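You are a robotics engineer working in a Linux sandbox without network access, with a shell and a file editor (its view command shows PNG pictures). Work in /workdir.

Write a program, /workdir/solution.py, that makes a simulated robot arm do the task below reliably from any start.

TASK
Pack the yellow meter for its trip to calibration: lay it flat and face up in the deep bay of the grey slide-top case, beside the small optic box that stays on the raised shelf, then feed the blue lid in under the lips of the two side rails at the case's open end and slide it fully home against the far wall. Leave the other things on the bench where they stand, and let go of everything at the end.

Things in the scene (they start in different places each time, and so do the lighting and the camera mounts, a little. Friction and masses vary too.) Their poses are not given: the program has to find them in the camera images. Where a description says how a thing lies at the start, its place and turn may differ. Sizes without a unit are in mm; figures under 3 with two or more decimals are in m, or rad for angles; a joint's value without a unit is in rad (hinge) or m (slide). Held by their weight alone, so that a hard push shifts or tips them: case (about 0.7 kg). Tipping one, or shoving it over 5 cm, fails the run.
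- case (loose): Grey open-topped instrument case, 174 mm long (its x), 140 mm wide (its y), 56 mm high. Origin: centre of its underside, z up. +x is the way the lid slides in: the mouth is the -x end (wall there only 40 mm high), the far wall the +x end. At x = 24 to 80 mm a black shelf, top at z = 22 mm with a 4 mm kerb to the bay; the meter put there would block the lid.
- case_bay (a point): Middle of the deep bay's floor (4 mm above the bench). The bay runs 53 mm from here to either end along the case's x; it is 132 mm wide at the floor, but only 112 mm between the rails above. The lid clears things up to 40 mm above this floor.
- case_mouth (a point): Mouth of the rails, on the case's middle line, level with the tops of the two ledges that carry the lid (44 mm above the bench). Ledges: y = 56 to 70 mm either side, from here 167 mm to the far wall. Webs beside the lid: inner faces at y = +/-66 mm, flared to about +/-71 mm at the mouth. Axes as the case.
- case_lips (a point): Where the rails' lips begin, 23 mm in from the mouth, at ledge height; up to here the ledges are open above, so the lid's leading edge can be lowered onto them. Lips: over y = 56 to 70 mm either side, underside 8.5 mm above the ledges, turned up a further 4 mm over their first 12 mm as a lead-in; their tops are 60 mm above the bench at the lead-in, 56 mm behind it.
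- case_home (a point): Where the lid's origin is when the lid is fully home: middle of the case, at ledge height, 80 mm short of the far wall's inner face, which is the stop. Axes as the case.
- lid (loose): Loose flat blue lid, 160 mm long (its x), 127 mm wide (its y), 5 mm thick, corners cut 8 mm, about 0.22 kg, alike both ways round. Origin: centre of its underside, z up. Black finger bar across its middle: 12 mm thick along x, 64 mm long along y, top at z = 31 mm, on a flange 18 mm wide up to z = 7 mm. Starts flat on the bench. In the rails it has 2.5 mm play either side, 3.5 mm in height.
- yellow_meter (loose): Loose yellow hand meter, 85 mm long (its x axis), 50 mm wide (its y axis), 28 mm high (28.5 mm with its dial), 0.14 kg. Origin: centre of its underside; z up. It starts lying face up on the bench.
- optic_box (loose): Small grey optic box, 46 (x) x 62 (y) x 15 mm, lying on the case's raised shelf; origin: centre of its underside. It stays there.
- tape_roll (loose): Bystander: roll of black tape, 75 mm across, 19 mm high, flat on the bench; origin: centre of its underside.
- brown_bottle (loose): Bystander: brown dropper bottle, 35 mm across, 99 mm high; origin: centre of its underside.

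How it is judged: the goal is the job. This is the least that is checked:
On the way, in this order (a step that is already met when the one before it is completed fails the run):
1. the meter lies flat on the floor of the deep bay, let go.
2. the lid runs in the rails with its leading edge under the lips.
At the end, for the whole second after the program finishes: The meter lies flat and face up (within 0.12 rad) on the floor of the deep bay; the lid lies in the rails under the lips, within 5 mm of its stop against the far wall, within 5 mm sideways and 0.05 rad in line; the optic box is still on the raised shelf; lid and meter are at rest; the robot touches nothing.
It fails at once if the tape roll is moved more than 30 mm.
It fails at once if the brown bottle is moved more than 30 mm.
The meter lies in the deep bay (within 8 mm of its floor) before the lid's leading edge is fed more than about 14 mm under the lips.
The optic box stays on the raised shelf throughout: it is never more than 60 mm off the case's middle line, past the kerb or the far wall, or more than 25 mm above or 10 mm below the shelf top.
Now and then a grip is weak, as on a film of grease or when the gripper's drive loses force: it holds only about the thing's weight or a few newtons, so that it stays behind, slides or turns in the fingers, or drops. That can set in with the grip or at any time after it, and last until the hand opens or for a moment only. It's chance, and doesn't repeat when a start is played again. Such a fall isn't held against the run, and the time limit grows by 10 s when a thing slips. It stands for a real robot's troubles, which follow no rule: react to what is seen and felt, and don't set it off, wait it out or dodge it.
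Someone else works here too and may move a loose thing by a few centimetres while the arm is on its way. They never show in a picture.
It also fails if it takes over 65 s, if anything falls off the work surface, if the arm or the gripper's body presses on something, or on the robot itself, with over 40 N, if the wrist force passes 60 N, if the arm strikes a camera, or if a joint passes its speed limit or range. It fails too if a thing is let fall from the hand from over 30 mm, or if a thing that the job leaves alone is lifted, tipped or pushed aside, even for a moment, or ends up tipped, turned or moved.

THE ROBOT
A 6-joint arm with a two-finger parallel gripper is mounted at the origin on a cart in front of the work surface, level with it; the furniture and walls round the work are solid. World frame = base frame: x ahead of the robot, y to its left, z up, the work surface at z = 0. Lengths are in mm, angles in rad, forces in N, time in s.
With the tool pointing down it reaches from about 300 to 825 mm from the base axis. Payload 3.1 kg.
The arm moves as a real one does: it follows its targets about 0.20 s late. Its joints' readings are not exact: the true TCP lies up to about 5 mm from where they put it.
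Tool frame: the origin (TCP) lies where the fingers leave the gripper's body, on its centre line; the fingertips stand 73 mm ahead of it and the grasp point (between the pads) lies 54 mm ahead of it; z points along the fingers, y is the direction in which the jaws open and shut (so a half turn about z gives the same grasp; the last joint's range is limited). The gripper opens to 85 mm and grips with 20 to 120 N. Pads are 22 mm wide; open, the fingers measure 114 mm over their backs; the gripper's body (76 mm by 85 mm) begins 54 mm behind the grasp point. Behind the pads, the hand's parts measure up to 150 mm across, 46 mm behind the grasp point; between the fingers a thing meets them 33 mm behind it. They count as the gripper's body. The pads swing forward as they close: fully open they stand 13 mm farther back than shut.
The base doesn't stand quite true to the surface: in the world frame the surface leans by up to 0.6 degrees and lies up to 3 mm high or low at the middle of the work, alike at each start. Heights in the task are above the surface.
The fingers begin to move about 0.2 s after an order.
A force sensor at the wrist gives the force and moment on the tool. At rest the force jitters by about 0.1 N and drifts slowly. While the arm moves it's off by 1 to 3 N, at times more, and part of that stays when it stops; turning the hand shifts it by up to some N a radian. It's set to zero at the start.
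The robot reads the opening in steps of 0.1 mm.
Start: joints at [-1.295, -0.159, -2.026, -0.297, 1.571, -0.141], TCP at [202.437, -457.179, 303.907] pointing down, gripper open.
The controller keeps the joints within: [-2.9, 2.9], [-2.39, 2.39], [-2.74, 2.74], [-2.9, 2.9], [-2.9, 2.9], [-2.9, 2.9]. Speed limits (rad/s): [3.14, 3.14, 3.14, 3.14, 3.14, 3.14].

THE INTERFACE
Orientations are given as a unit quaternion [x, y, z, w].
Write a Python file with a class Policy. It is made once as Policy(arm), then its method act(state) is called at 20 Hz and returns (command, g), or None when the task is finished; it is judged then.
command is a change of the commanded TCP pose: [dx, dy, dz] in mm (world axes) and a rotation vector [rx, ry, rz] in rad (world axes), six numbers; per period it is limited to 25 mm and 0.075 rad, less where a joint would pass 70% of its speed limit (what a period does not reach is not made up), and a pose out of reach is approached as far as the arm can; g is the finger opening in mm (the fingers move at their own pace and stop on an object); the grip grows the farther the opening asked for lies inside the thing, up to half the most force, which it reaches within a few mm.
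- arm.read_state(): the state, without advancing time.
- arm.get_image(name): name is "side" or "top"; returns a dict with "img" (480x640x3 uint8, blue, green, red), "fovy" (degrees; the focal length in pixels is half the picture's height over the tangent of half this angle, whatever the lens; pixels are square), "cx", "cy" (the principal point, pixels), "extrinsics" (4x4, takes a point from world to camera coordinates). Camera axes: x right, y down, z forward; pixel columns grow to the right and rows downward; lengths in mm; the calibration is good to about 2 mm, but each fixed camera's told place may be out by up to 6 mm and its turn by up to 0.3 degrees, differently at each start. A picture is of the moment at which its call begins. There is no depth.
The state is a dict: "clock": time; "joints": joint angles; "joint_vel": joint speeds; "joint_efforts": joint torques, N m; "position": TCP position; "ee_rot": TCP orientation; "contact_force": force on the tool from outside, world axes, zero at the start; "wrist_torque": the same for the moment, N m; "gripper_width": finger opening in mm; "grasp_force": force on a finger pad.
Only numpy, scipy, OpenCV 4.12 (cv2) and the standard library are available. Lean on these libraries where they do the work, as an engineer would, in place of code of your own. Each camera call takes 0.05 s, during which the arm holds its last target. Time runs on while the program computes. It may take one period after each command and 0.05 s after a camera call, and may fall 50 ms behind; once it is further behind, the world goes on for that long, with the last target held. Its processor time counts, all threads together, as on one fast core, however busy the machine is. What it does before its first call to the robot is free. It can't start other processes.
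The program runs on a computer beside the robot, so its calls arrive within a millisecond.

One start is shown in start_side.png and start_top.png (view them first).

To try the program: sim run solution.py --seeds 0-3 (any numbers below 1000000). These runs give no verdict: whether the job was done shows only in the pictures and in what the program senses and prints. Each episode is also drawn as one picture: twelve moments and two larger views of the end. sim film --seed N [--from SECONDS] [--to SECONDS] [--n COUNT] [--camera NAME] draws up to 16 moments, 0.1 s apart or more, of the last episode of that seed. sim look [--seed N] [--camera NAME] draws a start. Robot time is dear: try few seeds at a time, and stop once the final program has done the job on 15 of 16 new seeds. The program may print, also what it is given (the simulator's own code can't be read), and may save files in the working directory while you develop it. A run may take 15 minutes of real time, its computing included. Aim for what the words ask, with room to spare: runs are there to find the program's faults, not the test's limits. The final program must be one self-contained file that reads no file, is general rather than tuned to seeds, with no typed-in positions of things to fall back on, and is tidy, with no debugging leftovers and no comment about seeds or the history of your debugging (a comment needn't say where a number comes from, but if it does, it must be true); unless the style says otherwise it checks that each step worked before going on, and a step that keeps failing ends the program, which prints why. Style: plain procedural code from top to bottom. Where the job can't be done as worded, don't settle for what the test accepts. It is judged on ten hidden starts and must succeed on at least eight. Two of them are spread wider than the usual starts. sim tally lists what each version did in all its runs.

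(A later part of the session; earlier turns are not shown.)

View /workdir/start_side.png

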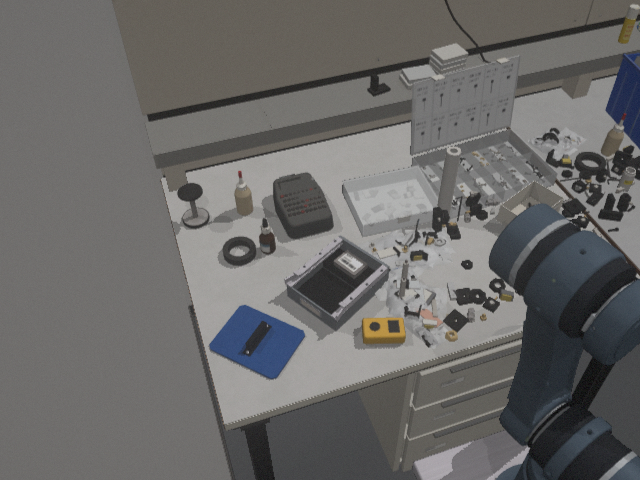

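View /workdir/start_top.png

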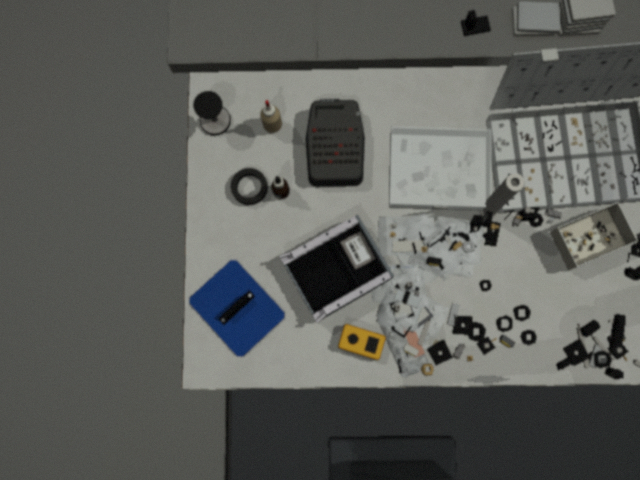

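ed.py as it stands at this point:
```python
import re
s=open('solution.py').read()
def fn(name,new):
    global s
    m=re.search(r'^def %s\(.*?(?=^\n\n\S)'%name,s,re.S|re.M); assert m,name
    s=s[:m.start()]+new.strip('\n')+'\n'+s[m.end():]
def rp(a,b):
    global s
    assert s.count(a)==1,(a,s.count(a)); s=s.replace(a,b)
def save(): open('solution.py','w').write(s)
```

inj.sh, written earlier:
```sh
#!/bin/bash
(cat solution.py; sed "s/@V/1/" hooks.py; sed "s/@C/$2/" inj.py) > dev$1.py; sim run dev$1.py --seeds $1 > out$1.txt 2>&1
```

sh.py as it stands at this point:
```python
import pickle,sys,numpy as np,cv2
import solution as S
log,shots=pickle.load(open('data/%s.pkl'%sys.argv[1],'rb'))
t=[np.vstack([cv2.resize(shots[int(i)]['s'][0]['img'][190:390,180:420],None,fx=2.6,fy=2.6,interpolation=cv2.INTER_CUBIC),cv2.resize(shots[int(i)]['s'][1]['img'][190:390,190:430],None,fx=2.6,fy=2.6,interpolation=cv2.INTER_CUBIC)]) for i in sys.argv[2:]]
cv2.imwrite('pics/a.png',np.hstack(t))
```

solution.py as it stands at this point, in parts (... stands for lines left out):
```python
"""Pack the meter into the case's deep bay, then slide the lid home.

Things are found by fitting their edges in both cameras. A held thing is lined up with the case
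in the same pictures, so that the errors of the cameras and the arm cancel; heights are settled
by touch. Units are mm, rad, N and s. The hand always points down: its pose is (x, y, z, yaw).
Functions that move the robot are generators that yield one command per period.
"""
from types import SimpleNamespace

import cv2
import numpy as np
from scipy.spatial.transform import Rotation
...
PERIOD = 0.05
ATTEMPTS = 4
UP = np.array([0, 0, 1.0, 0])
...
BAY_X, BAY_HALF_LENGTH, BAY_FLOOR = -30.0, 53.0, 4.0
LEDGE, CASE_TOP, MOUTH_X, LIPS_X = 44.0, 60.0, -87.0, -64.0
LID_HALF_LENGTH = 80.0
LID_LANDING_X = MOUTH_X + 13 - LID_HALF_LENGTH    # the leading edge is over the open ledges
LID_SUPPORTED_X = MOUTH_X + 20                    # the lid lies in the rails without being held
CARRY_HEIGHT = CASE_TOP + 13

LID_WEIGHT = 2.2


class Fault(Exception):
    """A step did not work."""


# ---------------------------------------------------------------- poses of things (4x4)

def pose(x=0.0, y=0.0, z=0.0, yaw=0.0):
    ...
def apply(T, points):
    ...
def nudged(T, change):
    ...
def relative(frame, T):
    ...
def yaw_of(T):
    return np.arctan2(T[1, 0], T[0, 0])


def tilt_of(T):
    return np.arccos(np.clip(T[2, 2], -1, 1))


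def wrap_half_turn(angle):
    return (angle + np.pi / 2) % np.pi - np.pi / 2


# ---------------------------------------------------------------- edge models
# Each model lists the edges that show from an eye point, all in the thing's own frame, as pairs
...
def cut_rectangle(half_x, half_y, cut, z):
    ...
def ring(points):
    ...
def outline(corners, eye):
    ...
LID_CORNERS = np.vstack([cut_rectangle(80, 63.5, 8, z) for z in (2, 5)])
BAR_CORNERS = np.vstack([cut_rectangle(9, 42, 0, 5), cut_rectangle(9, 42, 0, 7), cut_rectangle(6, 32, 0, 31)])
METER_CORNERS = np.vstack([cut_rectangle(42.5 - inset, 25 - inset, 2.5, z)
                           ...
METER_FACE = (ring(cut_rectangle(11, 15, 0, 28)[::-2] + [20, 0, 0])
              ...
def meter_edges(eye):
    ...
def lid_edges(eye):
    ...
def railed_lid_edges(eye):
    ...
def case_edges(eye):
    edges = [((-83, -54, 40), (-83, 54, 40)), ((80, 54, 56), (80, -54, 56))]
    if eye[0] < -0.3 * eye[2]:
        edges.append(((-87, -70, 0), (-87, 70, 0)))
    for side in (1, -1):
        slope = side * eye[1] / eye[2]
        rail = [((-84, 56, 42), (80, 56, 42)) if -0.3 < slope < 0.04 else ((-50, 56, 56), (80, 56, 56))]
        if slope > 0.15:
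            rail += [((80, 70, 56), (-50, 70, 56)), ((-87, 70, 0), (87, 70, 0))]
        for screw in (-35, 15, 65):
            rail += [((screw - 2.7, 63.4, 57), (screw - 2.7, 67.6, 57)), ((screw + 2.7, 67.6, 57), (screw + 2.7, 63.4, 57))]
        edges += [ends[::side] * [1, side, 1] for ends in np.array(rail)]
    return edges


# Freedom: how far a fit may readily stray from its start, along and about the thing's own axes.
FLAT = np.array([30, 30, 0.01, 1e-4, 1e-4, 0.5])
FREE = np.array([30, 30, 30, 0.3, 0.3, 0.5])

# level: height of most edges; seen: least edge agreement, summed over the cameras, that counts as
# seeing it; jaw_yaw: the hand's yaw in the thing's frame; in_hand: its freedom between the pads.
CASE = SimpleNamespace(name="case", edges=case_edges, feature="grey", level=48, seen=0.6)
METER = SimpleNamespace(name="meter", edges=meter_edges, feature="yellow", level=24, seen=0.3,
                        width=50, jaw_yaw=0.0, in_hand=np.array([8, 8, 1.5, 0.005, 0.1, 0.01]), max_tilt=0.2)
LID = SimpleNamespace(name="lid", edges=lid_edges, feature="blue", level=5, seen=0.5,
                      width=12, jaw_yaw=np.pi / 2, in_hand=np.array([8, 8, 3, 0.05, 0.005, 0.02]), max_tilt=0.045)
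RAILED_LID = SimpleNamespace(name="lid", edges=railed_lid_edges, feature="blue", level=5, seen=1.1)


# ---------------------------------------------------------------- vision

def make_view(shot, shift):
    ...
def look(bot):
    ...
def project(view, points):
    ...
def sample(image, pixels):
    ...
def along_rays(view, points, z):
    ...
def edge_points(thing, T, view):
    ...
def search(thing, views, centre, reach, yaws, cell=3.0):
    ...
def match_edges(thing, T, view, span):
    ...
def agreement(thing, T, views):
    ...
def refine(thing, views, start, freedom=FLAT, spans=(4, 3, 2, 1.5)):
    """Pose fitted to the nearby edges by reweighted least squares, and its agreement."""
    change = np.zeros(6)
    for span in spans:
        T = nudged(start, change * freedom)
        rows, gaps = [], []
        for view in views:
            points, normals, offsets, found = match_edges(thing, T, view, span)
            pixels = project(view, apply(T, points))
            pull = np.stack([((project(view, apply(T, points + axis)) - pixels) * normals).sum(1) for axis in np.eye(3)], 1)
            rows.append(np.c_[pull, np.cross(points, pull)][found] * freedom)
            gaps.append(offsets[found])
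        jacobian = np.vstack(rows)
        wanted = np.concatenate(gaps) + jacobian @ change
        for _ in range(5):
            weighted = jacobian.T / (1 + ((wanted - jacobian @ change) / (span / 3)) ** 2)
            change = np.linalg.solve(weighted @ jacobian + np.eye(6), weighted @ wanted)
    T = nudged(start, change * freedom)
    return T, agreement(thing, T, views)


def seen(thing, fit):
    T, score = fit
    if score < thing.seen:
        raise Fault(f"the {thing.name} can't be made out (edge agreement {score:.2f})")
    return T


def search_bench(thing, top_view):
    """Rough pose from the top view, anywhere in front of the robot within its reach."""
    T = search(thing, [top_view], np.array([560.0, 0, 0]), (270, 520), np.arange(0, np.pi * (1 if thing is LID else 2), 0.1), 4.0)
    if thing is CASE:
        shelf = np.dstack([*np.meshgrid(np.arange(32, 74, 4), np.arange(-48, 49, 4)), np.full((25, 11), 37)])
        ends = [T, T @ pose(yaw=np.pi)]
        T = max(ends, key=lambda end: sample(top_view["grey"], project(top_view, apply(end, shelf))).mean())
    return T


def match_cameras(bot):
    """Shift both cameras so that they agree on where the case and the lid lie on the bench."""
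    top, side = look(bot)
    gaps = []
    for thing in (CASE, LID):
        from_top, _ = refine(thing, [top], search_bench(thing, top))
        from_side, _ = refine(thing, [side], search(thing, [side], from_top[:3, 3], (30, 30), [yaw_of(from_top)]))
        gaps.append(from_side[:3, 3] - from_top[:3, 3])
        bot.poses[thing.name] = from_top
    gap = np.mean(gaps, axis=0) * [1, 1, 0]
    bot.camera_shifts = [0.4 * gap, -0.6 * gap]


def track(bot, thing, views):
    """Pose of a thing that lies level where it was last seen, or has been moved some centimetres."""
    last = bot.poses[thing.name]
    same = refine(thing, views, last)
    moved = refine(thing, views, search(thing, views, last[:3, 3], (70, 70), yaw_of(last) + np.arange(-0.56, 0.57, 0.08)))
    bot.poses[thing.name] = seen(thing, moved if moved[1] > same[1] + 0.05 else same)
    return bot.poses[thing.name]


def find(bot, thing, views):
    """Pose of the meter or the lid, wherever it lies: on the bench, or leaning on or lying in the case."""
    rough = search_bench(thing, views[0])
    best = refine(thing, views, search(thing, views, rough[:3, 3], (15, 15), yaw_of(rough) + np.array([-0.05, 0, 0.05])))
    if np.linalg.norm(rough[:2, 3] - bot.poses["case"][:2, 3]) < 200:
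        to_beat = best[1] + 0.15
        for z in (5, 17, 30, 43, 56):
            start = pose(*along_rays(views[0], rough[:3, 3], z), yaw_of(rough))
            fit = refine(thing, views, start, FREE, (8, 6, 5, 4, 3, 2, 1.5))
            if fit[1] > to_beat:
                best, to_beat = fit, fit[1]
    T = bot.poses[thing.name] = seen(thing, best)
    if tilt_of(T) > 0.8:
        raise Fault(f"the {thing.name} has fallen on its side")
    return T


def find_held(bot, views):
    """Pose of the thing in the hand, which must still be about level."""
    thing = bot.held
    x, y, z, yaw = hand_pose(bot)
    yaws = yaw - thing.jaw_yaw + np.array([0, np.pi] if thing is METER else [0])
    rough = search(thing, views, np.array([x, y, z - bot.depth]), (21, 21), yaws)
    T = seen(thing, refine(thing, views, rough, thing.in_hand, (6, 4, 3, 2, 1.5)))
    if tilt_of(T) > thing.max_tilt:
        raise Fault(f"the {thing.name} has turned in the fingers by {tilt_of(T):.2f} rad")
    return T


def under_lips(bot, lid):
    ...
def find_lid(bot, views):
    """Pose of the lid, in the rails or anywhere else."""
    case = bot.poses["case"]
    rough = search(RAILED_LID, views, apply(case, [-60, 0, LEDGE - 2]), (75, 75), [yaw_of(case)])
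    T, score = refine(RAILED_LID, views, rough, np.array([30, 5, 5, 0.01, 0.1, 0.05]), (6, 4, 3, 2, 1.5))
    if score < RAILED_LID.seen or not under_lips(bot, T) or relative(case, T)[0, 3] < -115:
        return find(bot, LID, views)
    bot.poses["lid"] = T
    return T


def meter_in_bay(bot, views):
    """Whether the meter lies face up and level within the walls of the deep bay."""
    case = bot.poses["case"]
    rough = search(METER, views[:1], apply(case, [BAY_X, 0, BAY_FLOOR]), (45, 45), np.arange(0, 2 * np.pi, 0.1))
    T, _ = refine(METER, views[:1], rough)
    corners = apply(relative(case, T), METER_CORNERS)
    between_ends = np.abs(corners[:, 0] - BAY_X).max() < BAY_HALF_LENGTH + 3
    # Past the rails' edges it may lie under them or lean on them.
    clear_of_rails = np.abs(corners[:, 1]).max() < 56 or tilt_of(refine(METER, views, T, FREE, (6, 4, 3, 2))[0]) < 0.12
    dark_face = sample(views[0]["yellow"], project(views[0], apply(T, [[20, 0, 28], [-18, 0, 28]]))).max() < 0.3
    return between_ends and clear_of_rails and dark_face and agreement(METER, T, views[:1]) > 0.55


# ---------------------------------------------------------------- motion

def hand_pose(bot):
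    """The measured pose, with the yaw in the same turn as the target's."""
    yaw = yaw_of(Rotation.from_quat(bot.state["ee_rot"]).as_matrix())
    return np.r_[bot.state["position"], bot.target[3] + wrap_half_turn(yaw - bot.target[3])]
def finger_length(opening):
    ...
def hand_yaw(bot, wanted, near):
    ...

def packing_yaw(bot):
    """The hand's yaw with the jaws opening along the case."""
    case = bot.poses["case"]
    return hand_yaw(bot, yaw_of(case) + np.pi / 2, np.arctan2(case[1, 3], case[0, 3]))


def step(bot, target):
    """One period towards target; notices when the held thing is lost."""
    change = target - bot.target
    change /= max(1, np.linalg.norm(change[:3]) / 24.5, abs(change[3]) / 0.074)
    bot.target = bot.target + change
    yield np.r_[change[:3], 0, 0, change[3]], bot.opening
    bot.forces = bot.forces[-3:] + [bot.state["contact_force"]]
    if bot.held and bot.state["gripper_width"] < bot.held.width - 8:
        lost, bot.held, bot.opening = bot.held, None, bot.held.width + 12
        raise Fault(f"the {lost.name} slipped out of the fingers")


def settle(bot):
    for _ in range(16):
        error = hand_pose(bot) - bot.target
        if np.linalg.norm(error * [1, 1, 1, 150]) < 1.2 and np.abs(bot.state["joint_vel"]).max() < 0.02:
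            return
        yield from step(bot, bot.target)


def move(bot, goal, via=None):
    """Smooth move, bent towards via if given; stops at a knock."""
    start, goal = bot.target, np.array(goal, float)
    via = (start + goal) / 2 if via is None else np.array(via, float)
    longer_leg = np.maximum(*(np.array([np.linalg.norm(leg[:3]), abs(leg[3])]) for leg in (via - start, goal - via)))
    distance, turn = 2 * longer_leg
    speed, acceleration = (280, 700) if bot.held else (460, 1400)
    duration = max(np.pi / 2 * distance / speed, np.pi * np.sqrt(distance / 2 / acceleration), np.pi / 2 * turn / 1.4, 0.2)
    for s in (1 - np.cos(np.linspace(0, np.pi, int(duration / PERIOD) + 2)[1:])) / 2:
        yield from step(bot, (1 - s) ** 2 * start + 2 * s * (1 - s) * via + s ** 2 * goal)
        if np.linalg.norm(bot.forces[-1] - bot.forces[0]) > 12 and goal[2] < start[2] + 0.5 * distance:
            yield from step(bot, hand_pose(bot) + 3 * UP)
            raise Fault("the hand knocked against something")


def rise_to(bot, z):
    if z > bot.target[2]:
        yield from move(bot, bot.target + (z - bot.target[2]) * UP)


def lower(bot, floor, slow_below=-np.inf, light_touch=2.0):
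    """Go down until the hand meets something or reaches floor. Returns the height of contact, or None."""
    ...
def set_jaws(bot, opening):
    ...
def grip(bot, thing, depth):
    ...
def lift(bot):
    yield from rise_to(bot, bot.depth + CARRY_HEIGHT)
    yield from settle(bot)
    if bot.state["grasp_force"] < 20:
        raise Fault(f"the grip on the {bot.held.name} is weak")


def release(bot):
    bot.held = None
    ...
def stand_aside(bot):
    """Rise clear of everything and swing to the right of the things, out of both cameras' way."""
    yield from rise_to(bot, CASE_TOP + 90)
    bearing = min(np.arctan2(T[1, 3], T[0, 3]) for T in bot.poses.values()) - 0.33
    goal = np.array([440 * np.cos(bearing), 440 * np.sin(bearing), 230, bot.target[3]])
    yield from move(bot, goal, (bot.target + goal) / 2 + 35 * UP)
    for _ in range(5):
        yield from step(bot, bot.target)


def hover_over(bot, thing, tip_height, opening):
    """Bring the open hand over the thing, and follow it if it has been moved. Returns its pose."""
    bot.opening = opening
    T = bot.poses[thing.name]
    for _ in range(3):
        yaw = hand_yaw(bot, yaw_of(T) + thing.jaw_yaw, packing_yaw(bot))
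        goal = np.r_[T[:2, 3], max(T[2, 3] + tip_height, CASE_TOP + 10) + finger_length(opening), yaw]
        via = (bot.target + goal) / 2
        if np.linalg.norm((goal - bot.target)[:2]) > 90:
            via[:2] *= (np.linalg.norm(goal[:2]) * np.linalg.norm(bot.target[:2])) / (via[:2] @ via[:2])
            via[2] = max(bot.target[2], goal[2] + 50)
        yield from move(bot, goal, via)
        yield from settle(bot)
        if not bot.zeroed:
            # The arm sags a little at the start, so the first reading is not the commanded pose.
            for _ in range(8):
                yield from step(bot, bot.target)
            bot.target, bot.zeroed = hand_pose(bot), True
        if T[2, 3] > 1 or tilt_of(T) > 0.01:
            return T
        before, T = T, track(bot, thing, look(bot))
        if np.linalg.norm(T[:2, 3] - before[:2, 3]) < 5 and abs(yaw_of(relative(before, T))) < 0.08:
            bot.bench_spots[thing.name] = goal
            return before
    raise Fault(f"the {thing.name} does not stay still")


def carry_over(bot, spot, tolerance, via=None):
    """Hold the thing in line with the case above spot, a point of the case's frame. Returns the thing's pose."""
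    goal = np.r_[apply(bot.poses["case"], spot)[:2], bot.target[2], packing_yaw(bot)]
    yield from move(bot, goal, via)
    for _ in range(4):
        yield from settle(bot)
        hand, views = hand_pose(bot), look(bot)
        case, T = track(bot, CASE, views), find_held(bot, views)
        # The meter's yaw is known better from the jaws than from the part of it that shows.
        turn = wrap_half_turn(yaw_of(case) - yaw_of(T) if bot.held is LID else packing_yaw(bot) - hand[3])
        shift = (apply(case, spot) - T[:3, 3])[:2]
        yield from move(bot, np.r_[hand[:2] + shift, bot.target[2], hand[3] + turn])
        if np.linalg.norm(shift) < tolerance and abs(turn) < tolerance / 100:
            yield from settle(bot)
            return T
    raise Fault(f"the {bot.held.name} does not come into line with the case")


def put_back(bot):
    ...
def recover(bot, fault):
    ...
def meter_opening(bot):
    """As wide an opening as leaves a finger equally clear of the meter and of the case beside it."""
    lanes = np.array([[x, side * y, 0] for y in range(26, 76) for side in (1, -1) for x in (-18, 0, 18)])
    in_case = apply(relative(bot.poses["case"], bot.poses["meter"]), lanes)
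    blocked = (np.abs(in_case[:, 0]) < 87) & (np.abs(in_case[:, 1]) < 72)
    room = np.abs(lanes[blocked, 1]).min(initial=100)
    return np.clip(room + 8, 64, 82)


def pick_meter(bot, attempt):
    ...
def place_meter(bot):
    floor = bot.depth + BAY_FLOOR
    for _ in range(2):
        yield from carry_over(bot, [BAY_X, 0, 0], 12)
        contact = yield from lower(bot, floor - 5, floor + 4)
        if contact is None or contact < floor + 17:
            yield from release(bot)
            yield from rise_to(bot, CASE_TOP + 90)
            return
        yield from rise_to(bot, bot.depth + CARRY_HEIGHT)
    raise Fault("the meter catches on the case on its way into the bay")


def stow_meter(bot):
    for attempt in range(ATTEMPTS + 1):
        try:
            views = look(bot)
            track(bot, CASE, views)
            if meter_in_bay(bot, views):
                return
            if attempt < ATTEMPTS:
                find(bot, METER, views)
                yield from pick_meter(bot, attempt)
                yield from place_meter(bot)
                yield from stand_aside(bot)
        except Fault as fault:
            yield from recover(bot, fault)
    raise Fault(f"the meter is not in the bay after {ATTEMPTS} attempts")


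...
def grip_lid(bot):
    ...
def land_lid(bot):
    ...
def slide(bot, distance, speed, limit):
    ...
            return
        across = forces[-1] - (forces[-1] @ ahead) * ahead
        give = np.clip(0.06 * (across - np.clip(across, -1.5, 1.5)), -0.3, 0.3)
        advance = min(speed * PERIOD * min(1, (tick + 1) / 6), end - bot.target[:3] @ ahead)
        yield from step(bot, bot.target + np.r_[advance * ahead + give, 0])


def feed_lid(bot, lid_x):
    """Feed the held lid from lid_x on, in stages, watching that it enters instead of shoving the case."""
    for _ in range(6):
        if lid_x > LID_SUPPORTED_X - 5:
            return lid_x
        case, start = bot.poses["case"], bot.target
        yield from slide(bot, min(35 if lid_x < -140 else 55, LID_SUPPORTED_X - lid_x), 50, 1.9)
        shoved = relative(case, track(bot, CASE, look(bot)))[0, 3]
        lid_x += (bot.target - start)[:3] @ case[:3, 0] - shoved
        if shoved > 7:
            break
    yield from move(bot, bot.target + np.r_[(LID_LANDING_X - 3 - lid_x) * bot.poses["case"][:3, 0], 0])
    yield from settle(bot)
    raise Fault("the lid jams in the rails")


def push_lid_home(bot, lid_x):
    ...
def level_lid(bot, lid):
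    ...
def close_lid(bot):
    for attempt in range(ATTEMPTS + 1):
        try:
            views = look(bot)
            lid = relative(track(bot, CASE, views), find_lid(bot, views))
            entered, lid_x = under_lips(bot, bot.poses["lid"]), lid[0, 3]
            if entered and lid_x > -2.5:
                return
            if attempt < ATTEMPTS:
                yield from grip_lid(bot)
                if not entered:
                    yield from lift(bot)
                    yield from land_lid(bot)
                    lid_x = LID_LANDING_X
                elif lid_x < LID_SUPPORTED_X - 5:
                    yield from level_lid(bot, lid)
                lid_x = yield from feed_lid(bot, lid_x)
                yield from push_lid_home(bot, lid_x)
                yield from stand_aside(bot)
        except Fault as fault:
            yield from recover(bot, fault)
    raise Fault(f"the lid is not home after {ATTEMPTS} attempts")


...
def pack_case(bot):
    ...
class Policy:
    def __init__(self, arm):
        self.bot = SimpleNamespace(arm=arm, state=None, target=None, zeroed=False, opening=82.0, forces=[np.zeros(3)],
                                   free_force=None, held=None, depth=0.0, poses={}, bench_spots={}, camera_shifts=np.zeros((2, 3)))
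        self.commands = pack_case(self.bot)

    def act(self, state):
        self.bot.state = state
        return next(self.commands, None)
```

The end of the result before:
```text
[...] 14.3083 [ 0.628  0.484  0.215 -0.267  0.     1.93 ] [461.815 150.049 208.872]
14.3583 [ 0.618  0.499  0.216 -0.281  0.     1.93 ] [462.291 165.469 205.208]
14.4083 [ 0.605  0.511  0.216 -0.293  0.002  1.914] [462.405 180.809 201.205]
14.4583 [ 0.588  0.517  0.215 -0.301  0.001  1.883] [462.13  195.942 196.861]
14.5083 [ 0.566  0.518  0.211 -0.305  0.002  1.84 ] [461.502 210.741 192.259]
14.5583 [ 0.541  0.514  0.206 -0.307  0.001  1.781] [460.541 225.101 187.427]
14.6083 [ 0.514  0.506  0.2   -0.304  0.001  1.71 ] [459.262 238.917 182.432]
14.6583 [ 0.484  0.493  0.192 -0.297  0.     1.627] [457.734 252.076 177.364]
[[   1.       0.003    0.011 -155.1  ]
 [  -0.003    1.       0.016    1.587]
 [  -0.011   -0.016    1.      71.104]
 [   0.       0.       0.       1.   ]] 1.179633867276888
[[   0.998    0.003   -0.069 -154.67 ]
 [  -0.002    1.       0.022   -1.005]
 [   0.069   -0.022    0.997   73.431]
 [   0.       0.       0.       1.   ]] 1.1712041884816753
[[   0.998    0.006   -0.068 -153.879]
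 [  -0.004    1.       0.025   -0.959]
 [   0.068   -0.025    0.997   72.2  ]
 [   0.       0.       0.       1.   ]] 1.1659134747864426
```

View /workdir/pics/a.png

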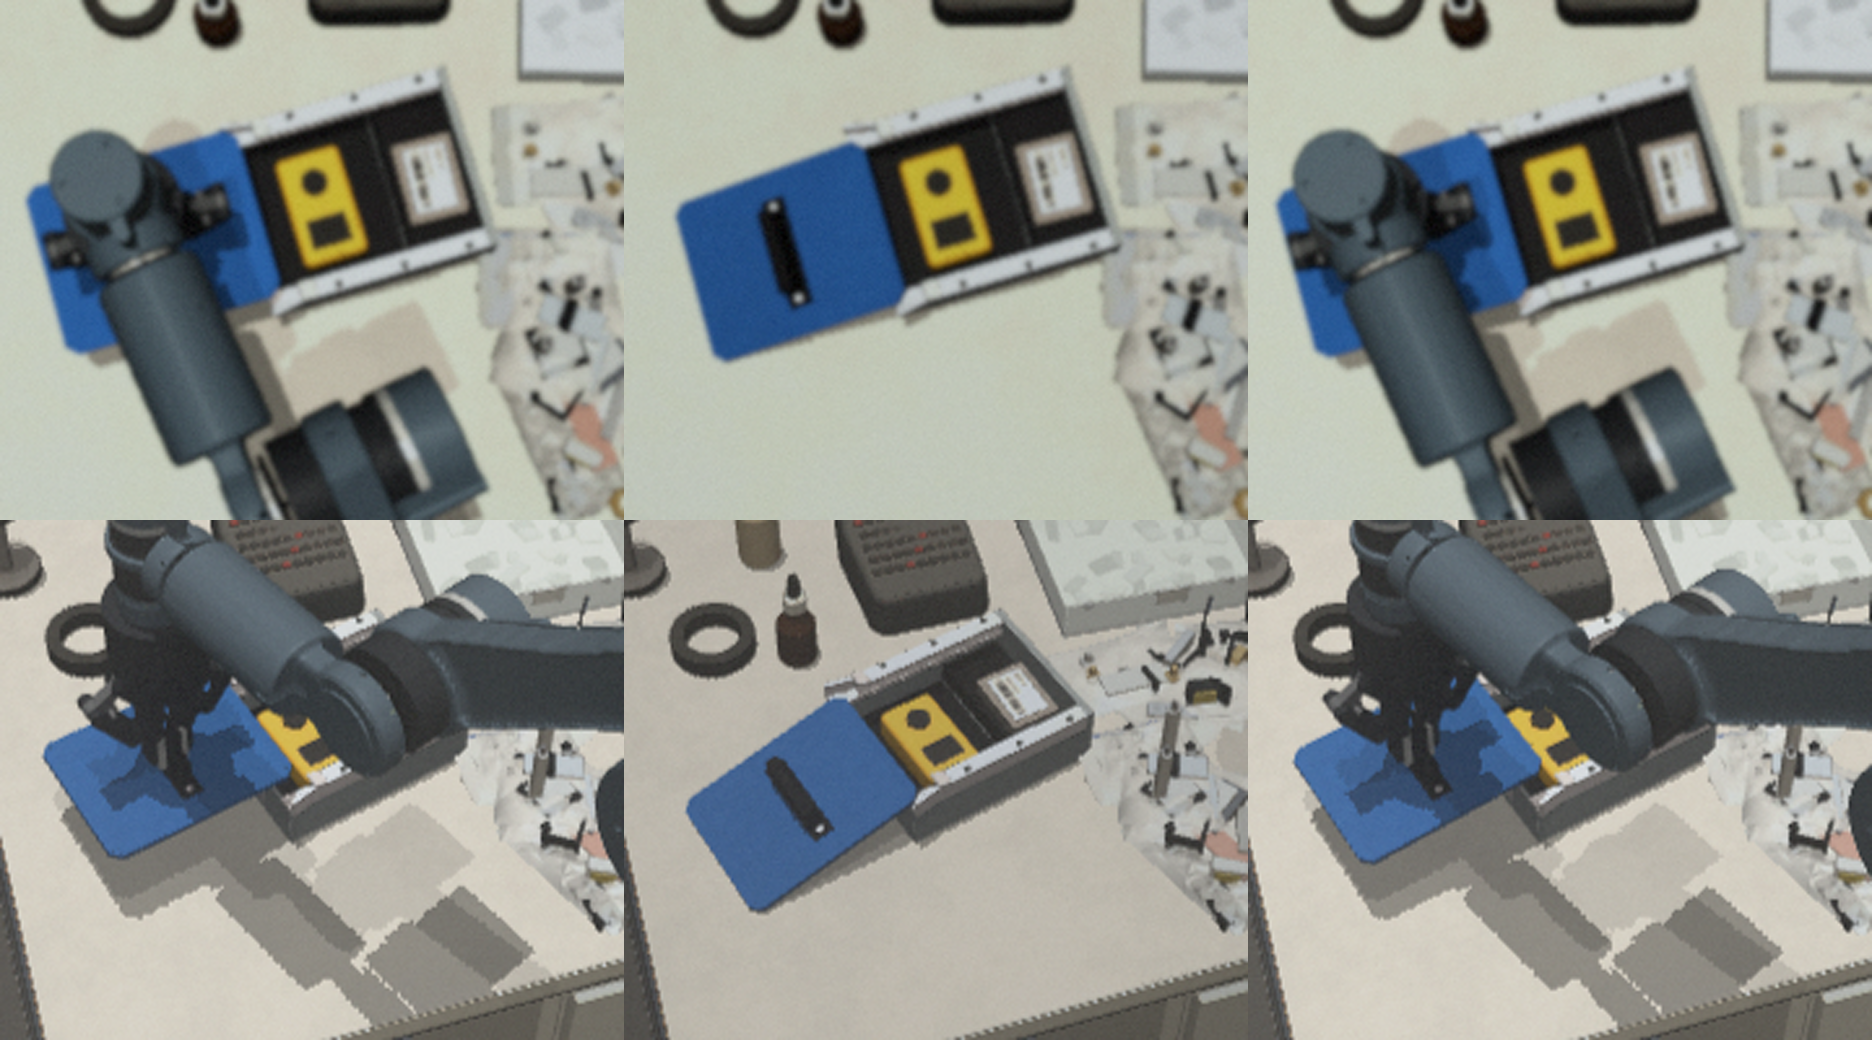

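```bash
cd /workdir; cat > e2.py <<'E'
from ed import *
import ed,re
rp("The hand always points down: its pose is (x, y, z, yaw).\nFunctions that","The hand points down and its pose is (x, y, z, yaw); it\nleans only to level a lid that sits crooked in the fingers.\nFunctions that")
rp("\nLID_WEIGHT = 2.2\n","")
rp("in_hand=np.array([8, 8, 1.5, 0.005, 0.1, 0.01]), max_tilt=0.2)","in_hand=np.array([8, 8, 1.5, 0.005, 0.1, 0.01]))")
rp("in_hand=np.array([8, 8, 3, 0.05, 0.005, 0.02]), max_tilt=0.045)","in_hand=np.array([8, 8, 3, 0.05, 0.05, 0.02]))")
rp("tilt_of(T) > thing.max_tilt:","tilt_of(T) + np.linalg.norm(bot.lean) > 0.2:")
rp("(21, 21), yaws)","(24, 24), yaws)")
fn('meter_in_bay','''
def meter_in_bay(bot, views):
    """Whether the meter lies face up and level on the floor of the deep bay."""
    case = bot.poses["case"]
    rough = search(METER, views[:1], apply(case, [BAY_X, 0, BAY_FLOOR]), (45, 45), np.arange(0, 2 * np.pi, 0.1))
    T, _ = refine(METER, views[:1], rough)
    corners = apply(relative(case, T), METER_CORNERS)
    clear_of_walls = np.abs(corners[:, 0] - BAY_X).max() < BAY_HALF_LENGTH - 2 and np.abs(corners[:, 1]).max() < 54
    stereo, _ = refine(METER, views, T, FREE, (8, 6, 4, 3, 2, 1.5))
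    inside = abs(relative(case, T)[0, 3] - BAY_X) < 32 and abs(relative(case, T)[1, 3]) < 45
    on_floor = clear_of_walls or (inside and stereo[2, 3] < BAY_FLOOR + 5 and tilt_of(stereo) < 0.14)
    dark_face = sample(views[0]["yellow"], project(views[0], apply(T, [[20, 0, 28], [-18, 0, 28]]))).max() < 0.3
    return on_floor and dark_face and agreement(METER, T, views[:1]) > 0.5
''')
fn('step','''
def step(bot, target):
    """One period towards target and the wanted lean; notices when the held thing is lost."""
    change = target - bot.target
    change /= max(1, np.linalg.norm(change[:3]) / 24.5, abs(change[3]) / 0.07)
    lean = bot.lean + np.clip(bot.wanted_lean - bot.lean, -0.012, 0.012)
    turn = Rotation.from_rotvec(lean) * Rotation.from_euler("z", change[3]) * Rotation.from_rotvec(-bot.lean)
    bot.target, bot.lean = bot.target + change, lean
    yield np.r_[change[:3], turn.as_rotvec()], bot.opening
    bot.forces = bot.forces[-3:] + [bot.state["contact_force"]]
    if bot.held and bot.state["gripper_width"] < bot.held.width - 8:
        lost, bot.held, bot.opening = bot.held, None, bot.held.width + 12
        raise Fault(f"the {lost.name} slipped out of the fingers")
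''')
fn('settle','''
def settle(bot):
    """Wait for the arm to come to rest on its target. Returns whether it got there."""
    for _ in range(18):
        error = np.linalg.norm((hand_pose(bot) - bot.target) * [1, 1, 1, 150])
        if error < 1.2 and np.abs(bot.state["joint_vel"]).max() < 0.02 and np.allclose(bot.lean, bot.wanted_lean):
            return True
        yield from step(bot, bot.target)
    return False
''')
fn('move','''
def move(bot, goal, via=None):
    """Smooth move, bent towards via if given; stops at a knock."""
    start, goal = bot.target, np.array(goal, float)
    via = (start + goal) / 2 if via is None else via
    distance = 2 * max(np.linalg.norm((via - start)[:3]), np.linalg.norm((goal - via)[:3]))
    wrist_turn = abs(goal[3] - start[3] - bearing_of(goal) + bearing_of(start))
    speed, acceleration = (280, 700) if bot.held else (460, 1400)
    at_full_speed = max(distance / speed, abs(goal[3] - start[3]) / 1.35, wrist_turn / 1.7)
    duration = max(np.pi / 2 * at_full_speed, np.pi * np.sqrt(distance / 2 / acceleration), 0.2)
    rising = goal[2] - start[2] > distance / 2
    for s in (1 - np.cos(np.linspace(0, np.pi, int(duration / PERIOD) + 2)[1:])) / 2:
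        yield from step(bot, (1 - s) ** 2 * start + 2 * s * (1 - s) * via + s ** 2 * goal)
        if np.linalg.norm(bot.forces[-1] - bot.forces[0]) > 12 and not rising:
            yield from step(bot, hand_pose(bot) + 3 * UP)
            raise Fault("the hand knocked against something")
''')
rp('''def wrap_half_turn(angle):''','''def bearing_of(point):
    return np.arctan2(point[1], point[0])


def wrap_half_turn(angle):''')
rp('''    case = bot.poses["case"]
    twist = yaw - np.arctan2(case[1, 3], case[0, 3])''','''    twist = yaw - bearing_of(bot.poses["case"][:, 3])''')
rp("np.arctan2(case[1, 3], case[0, 3]))","bearing_of(case[:, 3]))")
rp("    bearing = min(np.arctan2(T[1, 3], T[0, 3]) for T","    bot.wanted_lean = np.zeros(3)\n    bearing = min(bearing_of(T[:, 3]) for T")
rp('''        yield from settle(bot)
        if not bot.zeroed:
            # The arm sags a little at the start, so the first reading is not the commanded pose.
            for _ in range(8):
                yield from step(bot, bot.target)
            bot.target, bot.zeroed = hand_pose(bot), True
''','''        if not (yield from settle(bot)):
            # Commands are relative and the first reading includes some sag: take up the difference.
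            bot.target = hand_pose(bot)
''')
rp("    yield from rise_to(bot, bot.depth + CARRY_HEIGHT)\n    yield from settle(bot)\n    if bot.state","    yield from rise_to(bot, bot.depth + CARRY_HEIGHT + 40 * tilt_of(bot.poses[bot.held.name]))\n    yield from settle(bot)\n    if bot.state")
rp('''    for _ in range(4):
        yield from settle(bot)
        hand, views''','''    for _ in range(5):
        yield from settle(bot)
        hand, views''')
rp('''        yield from move(bot, np.r_[hand[:2] + shift, bot.target[2], hand[3] + turn])
        if np.linalg.norm(shift) < tolerance and abs(turn) < tolerance / 100:
''','''        crooked = bot.held is LID and tilt_of(T) > 0.03
        if crooked:
            levelling = np.cross(T[:3, 2], UP[:3])
            bot.wanted_lean = bot.lean + levelling
            shift += bot.depth * np.cross(levelling, UP[:3])[:2]
        yield from move(bot, np.r_[hand[:2] + shift, bot.target[2], hand[3] + turn])
        if np.linalg.norm(shift) < tolerance and abs(turn) < tolerance / 100 and not crooked:
''')
ed.s=re.sub(r'def level_lid.*?(?=def close_lid)','',ed.s,flags=re.S)
rp('''def feed_lid(bot, lid_x):
    """Feed the held lid from lid_x on, in stages, watching that it enters instead of shoving the case."""
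''','''def withdraw_lid(bot, lid_x):
    """Draw the held lid back from lid_x until its leading edge is clear of the lips."""
    yield from move(bot, bot.target + np.r_[(LID_LANDING_X - 2 - lid_x) * bot.poses["case"][:3, 0], 0])
    yield from settle(bot)


def feed_lid(bot):
    """Feed the landed lid in, in stages, watching that it doesn't shove the case. Returns its x in the case."""
    lid_x = LID_LANDING_X
''')
rp('''    yield from move(bot, bot.target + np.r_[(LID_LANDING_X - 3 - lid_x) * bot.poses["case"][:3, 0], 0])
    yield from settle(bot)
''','''    yield from withdraw_lid(bot, lid_x)
''')
rp('''                if not entered:
                    yield from lift(bot)
                    yield from land_lid(bot)
                    lid_x = LID_LANDING_X
                elif lid_x < LID_SUPPORTED_X - 5:
                    yield from level_lid(bot, lid)
                lid_x = yield from feed_lid(bot, lid_x)
''','''                if not entered or lid_x < MOUTH_X:
                    if entered:
                        yield from rise_to(bot, bot.target[2] + LEDGE - lid[2, 3])
                        yield from withdraw_lid(bot, lid_x)
                    yield from lift(bot)
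                    yield from land_lid(bot)
                    lid_x = yield from feed_lid(bot)
''')
rp('''        self.bot = SimpleNamespace(arm=arm, state=None, target=None, zeroed=False, opening=82.0, forces=[np.zeros(3)],
                                   free_force=None, held=None, depth=0.0, poses={}, bench_spots={}, camera_shifts=np.zeros((2, 3)))
''','''        self.bot = SimpleNamespace(
            arm=arm, state=None,
            target=None, opening=82.0,                        # commanded hand pose and finger opening
            lean=np.zeros(3), wanted_lean=np.zeros(3),        # the hand's lean, as a rotation vector
            forces=[np.zeros(3)], free_force=np.zeros(3),     # the latest readings, and the one before contact
            held=None, depth=0.0,                             # what is held, and its underside's depth below the TCP
            poses={}, bench_spots={},                         # things as last seen; hand poses to put them back at
            camera_shifts=np.zeros((2, 3)))
''')
save()
E
python3 e2.py
./inj.sh 4 "h=='lid' and z<47 and abs(y)<6 and abs(x+154)<8 and z>40" 
./inj.sh 6 "h=='meter' and z>60 and y+0.42*(np.linalg.inv(b.poses['case'])[1,:3]@(b.target[:3]-st['position']))/0.25>-55"
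cat out4.txt out6.txt
```

```text
seed 4: ran (54.74 s, 2.49 s of it while the program computed)
  peaks (forces smoothed over 0.04 s; joint_speed as a share of its limit): {'wrist_N': 11.72, 'joint_speed': 0.52}
  printed:
      0.0 #1 track case [591.7 171.1  -0. ] yaw -1.309 tilt 0.000 1.88 hand [ 202.3 -456.2  299.4   -1.2]
      0.0 #1 find meter [457.5  85.8   0. ] yaw -1.925 tilt 0.000 1.54 hand [ 202.3 -456.2  299.4   -1.2]
      5.0 #2 track meter [457.5  85.    0. ] yaw -1.913 tilt 0.000 0.88 hand [457.7  84.9 135.5   1.2]
      7.2 lower floor 80.2 None
      9.1 #3 find_held meter [455.3  85.   72.3] yaw -1.924 tilt 0.020 0.79 hand [457.   85.7 153.    1.2]
      9.1 #3 track case [591.6 171.1  -0. ] yaw -1.309 tilt 0.000 1.86 hand [457.   85.7 153.    1.2]
     10.9 #4 track case [591.6 171.1  -0. ] yaw -1.310 tilt 0.000 1.16 hand [584.  199.3 154.2   0.3]
     10.9 #4 find_held meter [582.7 201.5  73.2] yaw -2.877 tilt 0.010 0.68 hand [584.  199.3 154.2   0.3]
     14.3 lower floor 79.8 83.7
     16.7 #5 track case [591.6 171.1  -0. ] yaw -1.309 tilt 0.000 1.89 hand [437.1 -62.6 231.6   0.3]
     16.7 meter in case [-29.9  -1.6   4. ] yaw -1.570 tilt 0.000 1.78
     16.7 #6 track case [591.6 171.1  -0. ] yaw -1.309 tilt 0.000 1.90 hand [437.1 -62.6 231.6   0.3]
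     16.7 #6 find lid [437.3 316.6  -0. ] yaw 0.465 tilt 0.000 1.96 hand [437.1 -62.6 231.6   0.3]
     16.7 lid in case [-180.5 -111.4   -0. ] yaw 1.774 tilt 0.000 False
     20.0 #7 track lid [437.1 316.9  -0. ] yaw 0.468 tilt 0.000 1.30 hand [436.4 317.3 139.3  -1.1]
     22.7 lower floor 65.5 73.1
     27.4 #8 track case [591.3 171.   -0. ] yaw -1.309 tilt 0.000 1.16 hand [552.2 318.9 155.1   0.3]
     27.4 #8 find_held lid [553.2 321.   71.3] yaw -1.313 tilt 0.020 1.18 hand [552.2 318.9 155.1   0.3]
    INJECT 29.7333 -152.24542643992453 -1.5446046528239776 46.43360612131865
     30.0 lower floor 120.5 125.5
    30.4 s: the lid slipped out of the fingers
     32.4 #9 track case [591.5 171.4  -0. ] yaw -1.309 tilt 0.000 1.54 hand [436.2 -63.6 231.8   0.3]
     32.4 #9 find lid [550.8 316.5  22.5] yaw 1.832 tilt 0.313 1.82 hand [436.2 -63.6 231.8   0.3]
     32.4 lid in case [-150.6   -1.7   22.5] yaw 3.141 tilt 0.313 False
     37.5 lower floor 98.2 103.2
     40.5 #10 track case [591.4 171.1  -0. ] yaw -1.309 tilt 0.000 1.24 hand [551.1 320.7 173.    0.3]
     40.5 #10 find_held lid [550.6 320.2  86.2] yaw -1.312 tilt 0.069 1.16 hand [551.1 320.7 173.    0.3]
     41.8 #11 track case [591.4 171.   -0. ] yaw -1.310 tilt 0.000 1.19 hand [552.2 313.5 172.6   0.3]
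     41.8 #11 find_held lid [552.1 319.1  85.1] yaw -1.309 tilt 0.004 1.21 hand [552.2 313.5 172.6   0.3]
     44.3 lower floor 124.5 128.3
     46.2 slide 35.0 None went [36.   0.9  0.9] Fmin [-0.4 -0.4 -0.3] Fmax [0.1 0.3 0.6]
     46.2 #12 track case [591.4 171.2  -0. ] yaw -1.310 tilt 0.000 1.09 hand [561.3 279.7 129.8   0.3]
     47.7 slide 51.9 None went [50.3 -0.1  0.5] Fmin [-1.2 -0.4 -0.4] Fmax [0.2 0.5 2. ]
     47.7 #13 track case [591.7 171.1  -0. ] yaw -1.313 tilt 0.000 0.81 hand [574.2 231.  130.3   0.3]
     49.7 slide 61.2 None went [60.3 -0.1 -0.1] Fmin [-1.1 -0.5 -0.9] Fmax [0.2 0.7 1.2]
     50.9 slide 13.0 None went [12.  -0.2 -0.1] Fmin [-3.1 -0.4 -0.3] Fmax [-0.1  0.1  0.6]
     53.3 #14 track case [592.1 169.4  -0. ] yaw -1.307 tilt 0.000 1.72 hand [437.6 -63.2 232.3   0.3]
     53.3 lid in case [ 0.2 -2.3 43.2] yaw -0.003 tilt 0.015 True
    53.3 s: the meter is packed and the lid is home
    log r15671_1362
seed 4 drawn, picture: /workdir/pics/film_14_4.png
1 run
seed 6: ran (39.65 s, 1.55 s of it while the program computed)
  peaks (forces smoothed over 0.04 s; joint_speed as a share of its limit): {'wrist_N': 12.05, 'joint_speed': 0.52}
  printed:
      0.0 #1 track case [607.4 156.4   0. ] yaw -1.055 tilt 0.000 1.83 hand [ 202.3 -456.2  299.4   -1.2]
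      0.0 #1 find meter [491.6  25.6  12.6] yaw -0.439 tilt 0.355 0.99 hand [ 202.3 -456.2  299.4   -1.2]
      6.3 lower floor 91.9 None
      8.1 #2 find_held meter [488.   28.4  85.7] yaw -0.440 tilt 0.050 0.99 hand [495.8  24.2 167.   -0.4]
      8.1 #2 track case [607.4 156.4   0. ] yaw -1.055 tilt 0.000 1.84 hand [495.8  24.2 167.   -0.4]
      9.8 #3 track case [607.2 156.5   0. ] yaw -1.055 tilt 0.000 1.35 hand [592.3 182.5 168.4   0.5]
      9.8 #3 find_held meter [586.  182.1  87.3] yaw 0.513 tilt 0.004 0.78 hand [592.3 182.5 168.4   0.5]
     12.7 lower floor 79.7 95.1
     15.2 #4 track case [607.3 156.4   0. ] yaw -1.055 tilt 0.000 1.87 hand [ 424.  -121.7  231.8    0.5]
     15.2 meter in case [-23.3   7.7   4. ] yaw 1.572 tilt 0.000 1.72
     15.2 #5 track case [607.3 156.4   0. ] yaw -1.055 tilt 0.000 1.85 hand [ 424.  -121.7  231.8    0.5]
     15.2 #5 find lid [455.3 319.2  -0. ] yaw 1.000 tilt 0.000 1.97 hand [ 424.  -121.7  231.8    0.5]
     15.2 lid in case [-216.6  -51.9    0. ] yaw 2.055 tilt 0.000 False
     18.6 #6 track lid [455.1 319.5  -0. ] yaw 0.997 tilt 0.000 1.41 hand [454.5 320.  139.3  -0.6]
     21.3 lower floor 65.5 73.1
     26.0 #7 track case [607.5 156.6   0. ] yaw -1.053 tilt 0.000 1.09 hand [531.6 289.9 155.1   0.5]
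     26.0 #7 find_held lid [534.1 289.1  73.2] yaw -1.050 tilt 0.001 1.26 hand [531.6 289.9 155.1   0.5]
     26.9 #8 track case [607.5 156.5   0. ] yaw -1.053 tilt 0.000 1.07 hand [528.6 291.3 153.6   0.5]
     26.9 #8 find_held lid [530.7 290.3  72.3] yaw -1.051 tilt 0.003 1.27 hand [528.6 291.3 153.6   0.5]
     28.9 lower floor 119.4 124.8
     31.0 slide 35.0 None went [36.2  0.3  2.3] Fmin [-0.8 -0.5 -0.9] Fmax [0.4 0.3 0.2]
     31.0 #9 track case [607.4 156.5   0. ] yaw -1.052 tilt 0.000 1.05 hand [546.8 259.9 127.9   0.5]
     32.5 slide 52.0 None went [50.1  0.1 -1.4] Fmin [-1.9 -0.7 -0.7] Fmax [0.3 0.3 0.7]
     32.5 #10 track case [607.2 156.6   0. ] yaw -1.051 tilt 0.000 0.99 hand [571.7 216.4 126.5   0.5]
     34.5 slide 60.8 None went [57.8 -0.1 -0.7] Fmin [-1.4 -0.7 -0.1] Fmax [0.2 0.4 1. ]
     35.6 slide 13.0 None went [10.9  0.2  0. ] Fmin [-3.3 -1.  -0.1] Fmax [0.  0.2 1.6]
     38.1 #11 track case [608.6 154.1   0. ] yaw -1.054 tilt 0.000 1.71 hand [ 424.6 -120.9  232.1    0.5]
     38.1 lid in case [-0.5 -1.2 45.7] yaw -0.000 tilt 0.007 True
    38.1 s: the meter is packed and the lid is home
    log r15726_1386
seed 6 drawn, picture: /workdir/pics/film_15_6.png
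1 run
sed: -e expression #1, char 106: number option to 's' command may not be zero
```

```bash
cd /workdir; cat > e3.py <<'E'
from ed import *
fn('find','''
def find(bot, thing, views):
    """Pose of the meter or the lid: flat on the bench or, once it has been handled, also propped on the case."""
    rough = search_bench(thing, views)
    best = refine(thing, views, search(thing, views, rough[:3, 3], (15, 15), yaw_of(rough) + np.array([-0.05, 0, 0.05])))
    if thing.name in bot.bench_spots:
        rough = search_bench(thing, views[:1])
        to_beat = best[1] + 0.15
        for z in (5, 17, 30, 43, 56):
            start = pose(*along_rays(views[0], rough[:3, 3], z), yaw_of(rough))
            T, score = refine(thing, views, start, FREE, (8, 6, 5, 4, 3, 2, 1.5))
            if score > to_beat and over_case(bot, T, edge_points(thing, T, views[0])[0], 5).any():
                best, to_beat = (T, score), score
    T = bot.poses[thing.name] = seen(thing, best)
    if tilt_of(T) > 1.0:
        raise Fault(f"the {thing.name} has fallen on its side")
    return T
''')
rp('''def find(bot,''','''def over_case(bot, T, points, margin):
    """Which of the points, given in the frame T, lie over the case or within margin of it."""
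    x, y, _ = apply(relative(bot.poses["case"], T), points).T
    return (np.abs(x) < 87 + margin) & (np.abs(y) < 70 + margin)


def find(bot,''')
fn('search_bench','''
def search_bench(thing, views):
    """Rough pose anywhere in front of the robot within its reach."""
    yaws = np.arange(0, np.pi if thing is LID else 2 * np.pi, 0.1)
    T = search(thing, views, np.array([560.0, 0, 0]), (270, 520), yaws, 4.0)
    if thing is CASE:
        # Its edges are much alike either way round, but the optic box shows light at the far end.
        shelf = np.dstack([*np.meshgrid(np.arange(32, 74, 4), np.arange(-48, 49, 4)), np.full((25, 11), 37)])
        T = max((T, T @ pose(yaw=np.pi)), key=lambda way: sample(views[0]["grey"], project(views[0], apply(way, shelf))).mean())
    return T
''')
rp("search_bench(thing, top))","search_bench(thing, [top]))")
rp('''    in_case = apply(relative(bot.poses["case"], bot.poses["meter"]), lanes)
    blocked = (np.abs(in_case[:, 0]) < 87) & (np.abs(in_case[:, 1]) < 72)
    room = np.abs(lanes[blocked, 1]).min(initial=100)
''','''    room = np.abs(lanes[over_case(bot, bot.poses["meter"], lanes, 2), 1]).min(initial=100)
''')
rp("same[1] + 0.05 else","same[1] + 0.08 else")
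save()
E
python3 e3.py; sed -i 's#sed "s/@C/$2/"#sed "s|@C|$2|"#' inj.sh
for s in $(seq 100 139); do echo $s; done | xargs -P4 -I{} sim look --seed {} --camera top >/dev/null; ls pics | head -50 | tr '\n' ' '; python3 -c "
import cv2,glob,numpy as np
fs=sorted(glob.glob('pics/look_1[0-3][0-9]*.png'))
t=[]
for f in fs:
  im=cv2.imread(f)[160:400,170:410].copy(); cv2.putText(im,f[10:13],(2,14),0,.5,(0,0,255),1); t.append(im)
cv2.imwrite('pics/a.png',np.vstack([np.hstack(t[i:i+8]) for i in range(0,40,8)]))"
```

View /workdir/pics/a.png

```text
a.png b.png film_11_2.png film_11_3.png film_12_4.png film_13_5.png film_14_4.png film_15_6.png film_9_1.png look_1.png look_10.png look_11.png look_12.png look_13.png look_14.png look_15.png look_16.png look_17.png look_18.png look_19.png look_2.png look_20.png look_21.png look_22.png look_23.png look_24.png look_25.png look_26.png look_27.png look_28.png look_29.png look_3.png look_30.png look_31.png look_32.png look_33.png look_34.png look_35.png look_36.png look_37.png look_38.png look_39.png look_4.png look_40.png look_41.png look_42.png look_43.png look_5.png look_6.png look_7.png 
Traceback (most recent call last):
  File "<string>", line 7, in <module>
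    cv2.imwrite('pics/a.png',np.vstack([np.hstack(t[i:i+8]) for i in range(0,40,8)]))
                                        ~~~~~~~~~^^^^^^^^^^
ValueError: need at least one array to concatenate
```

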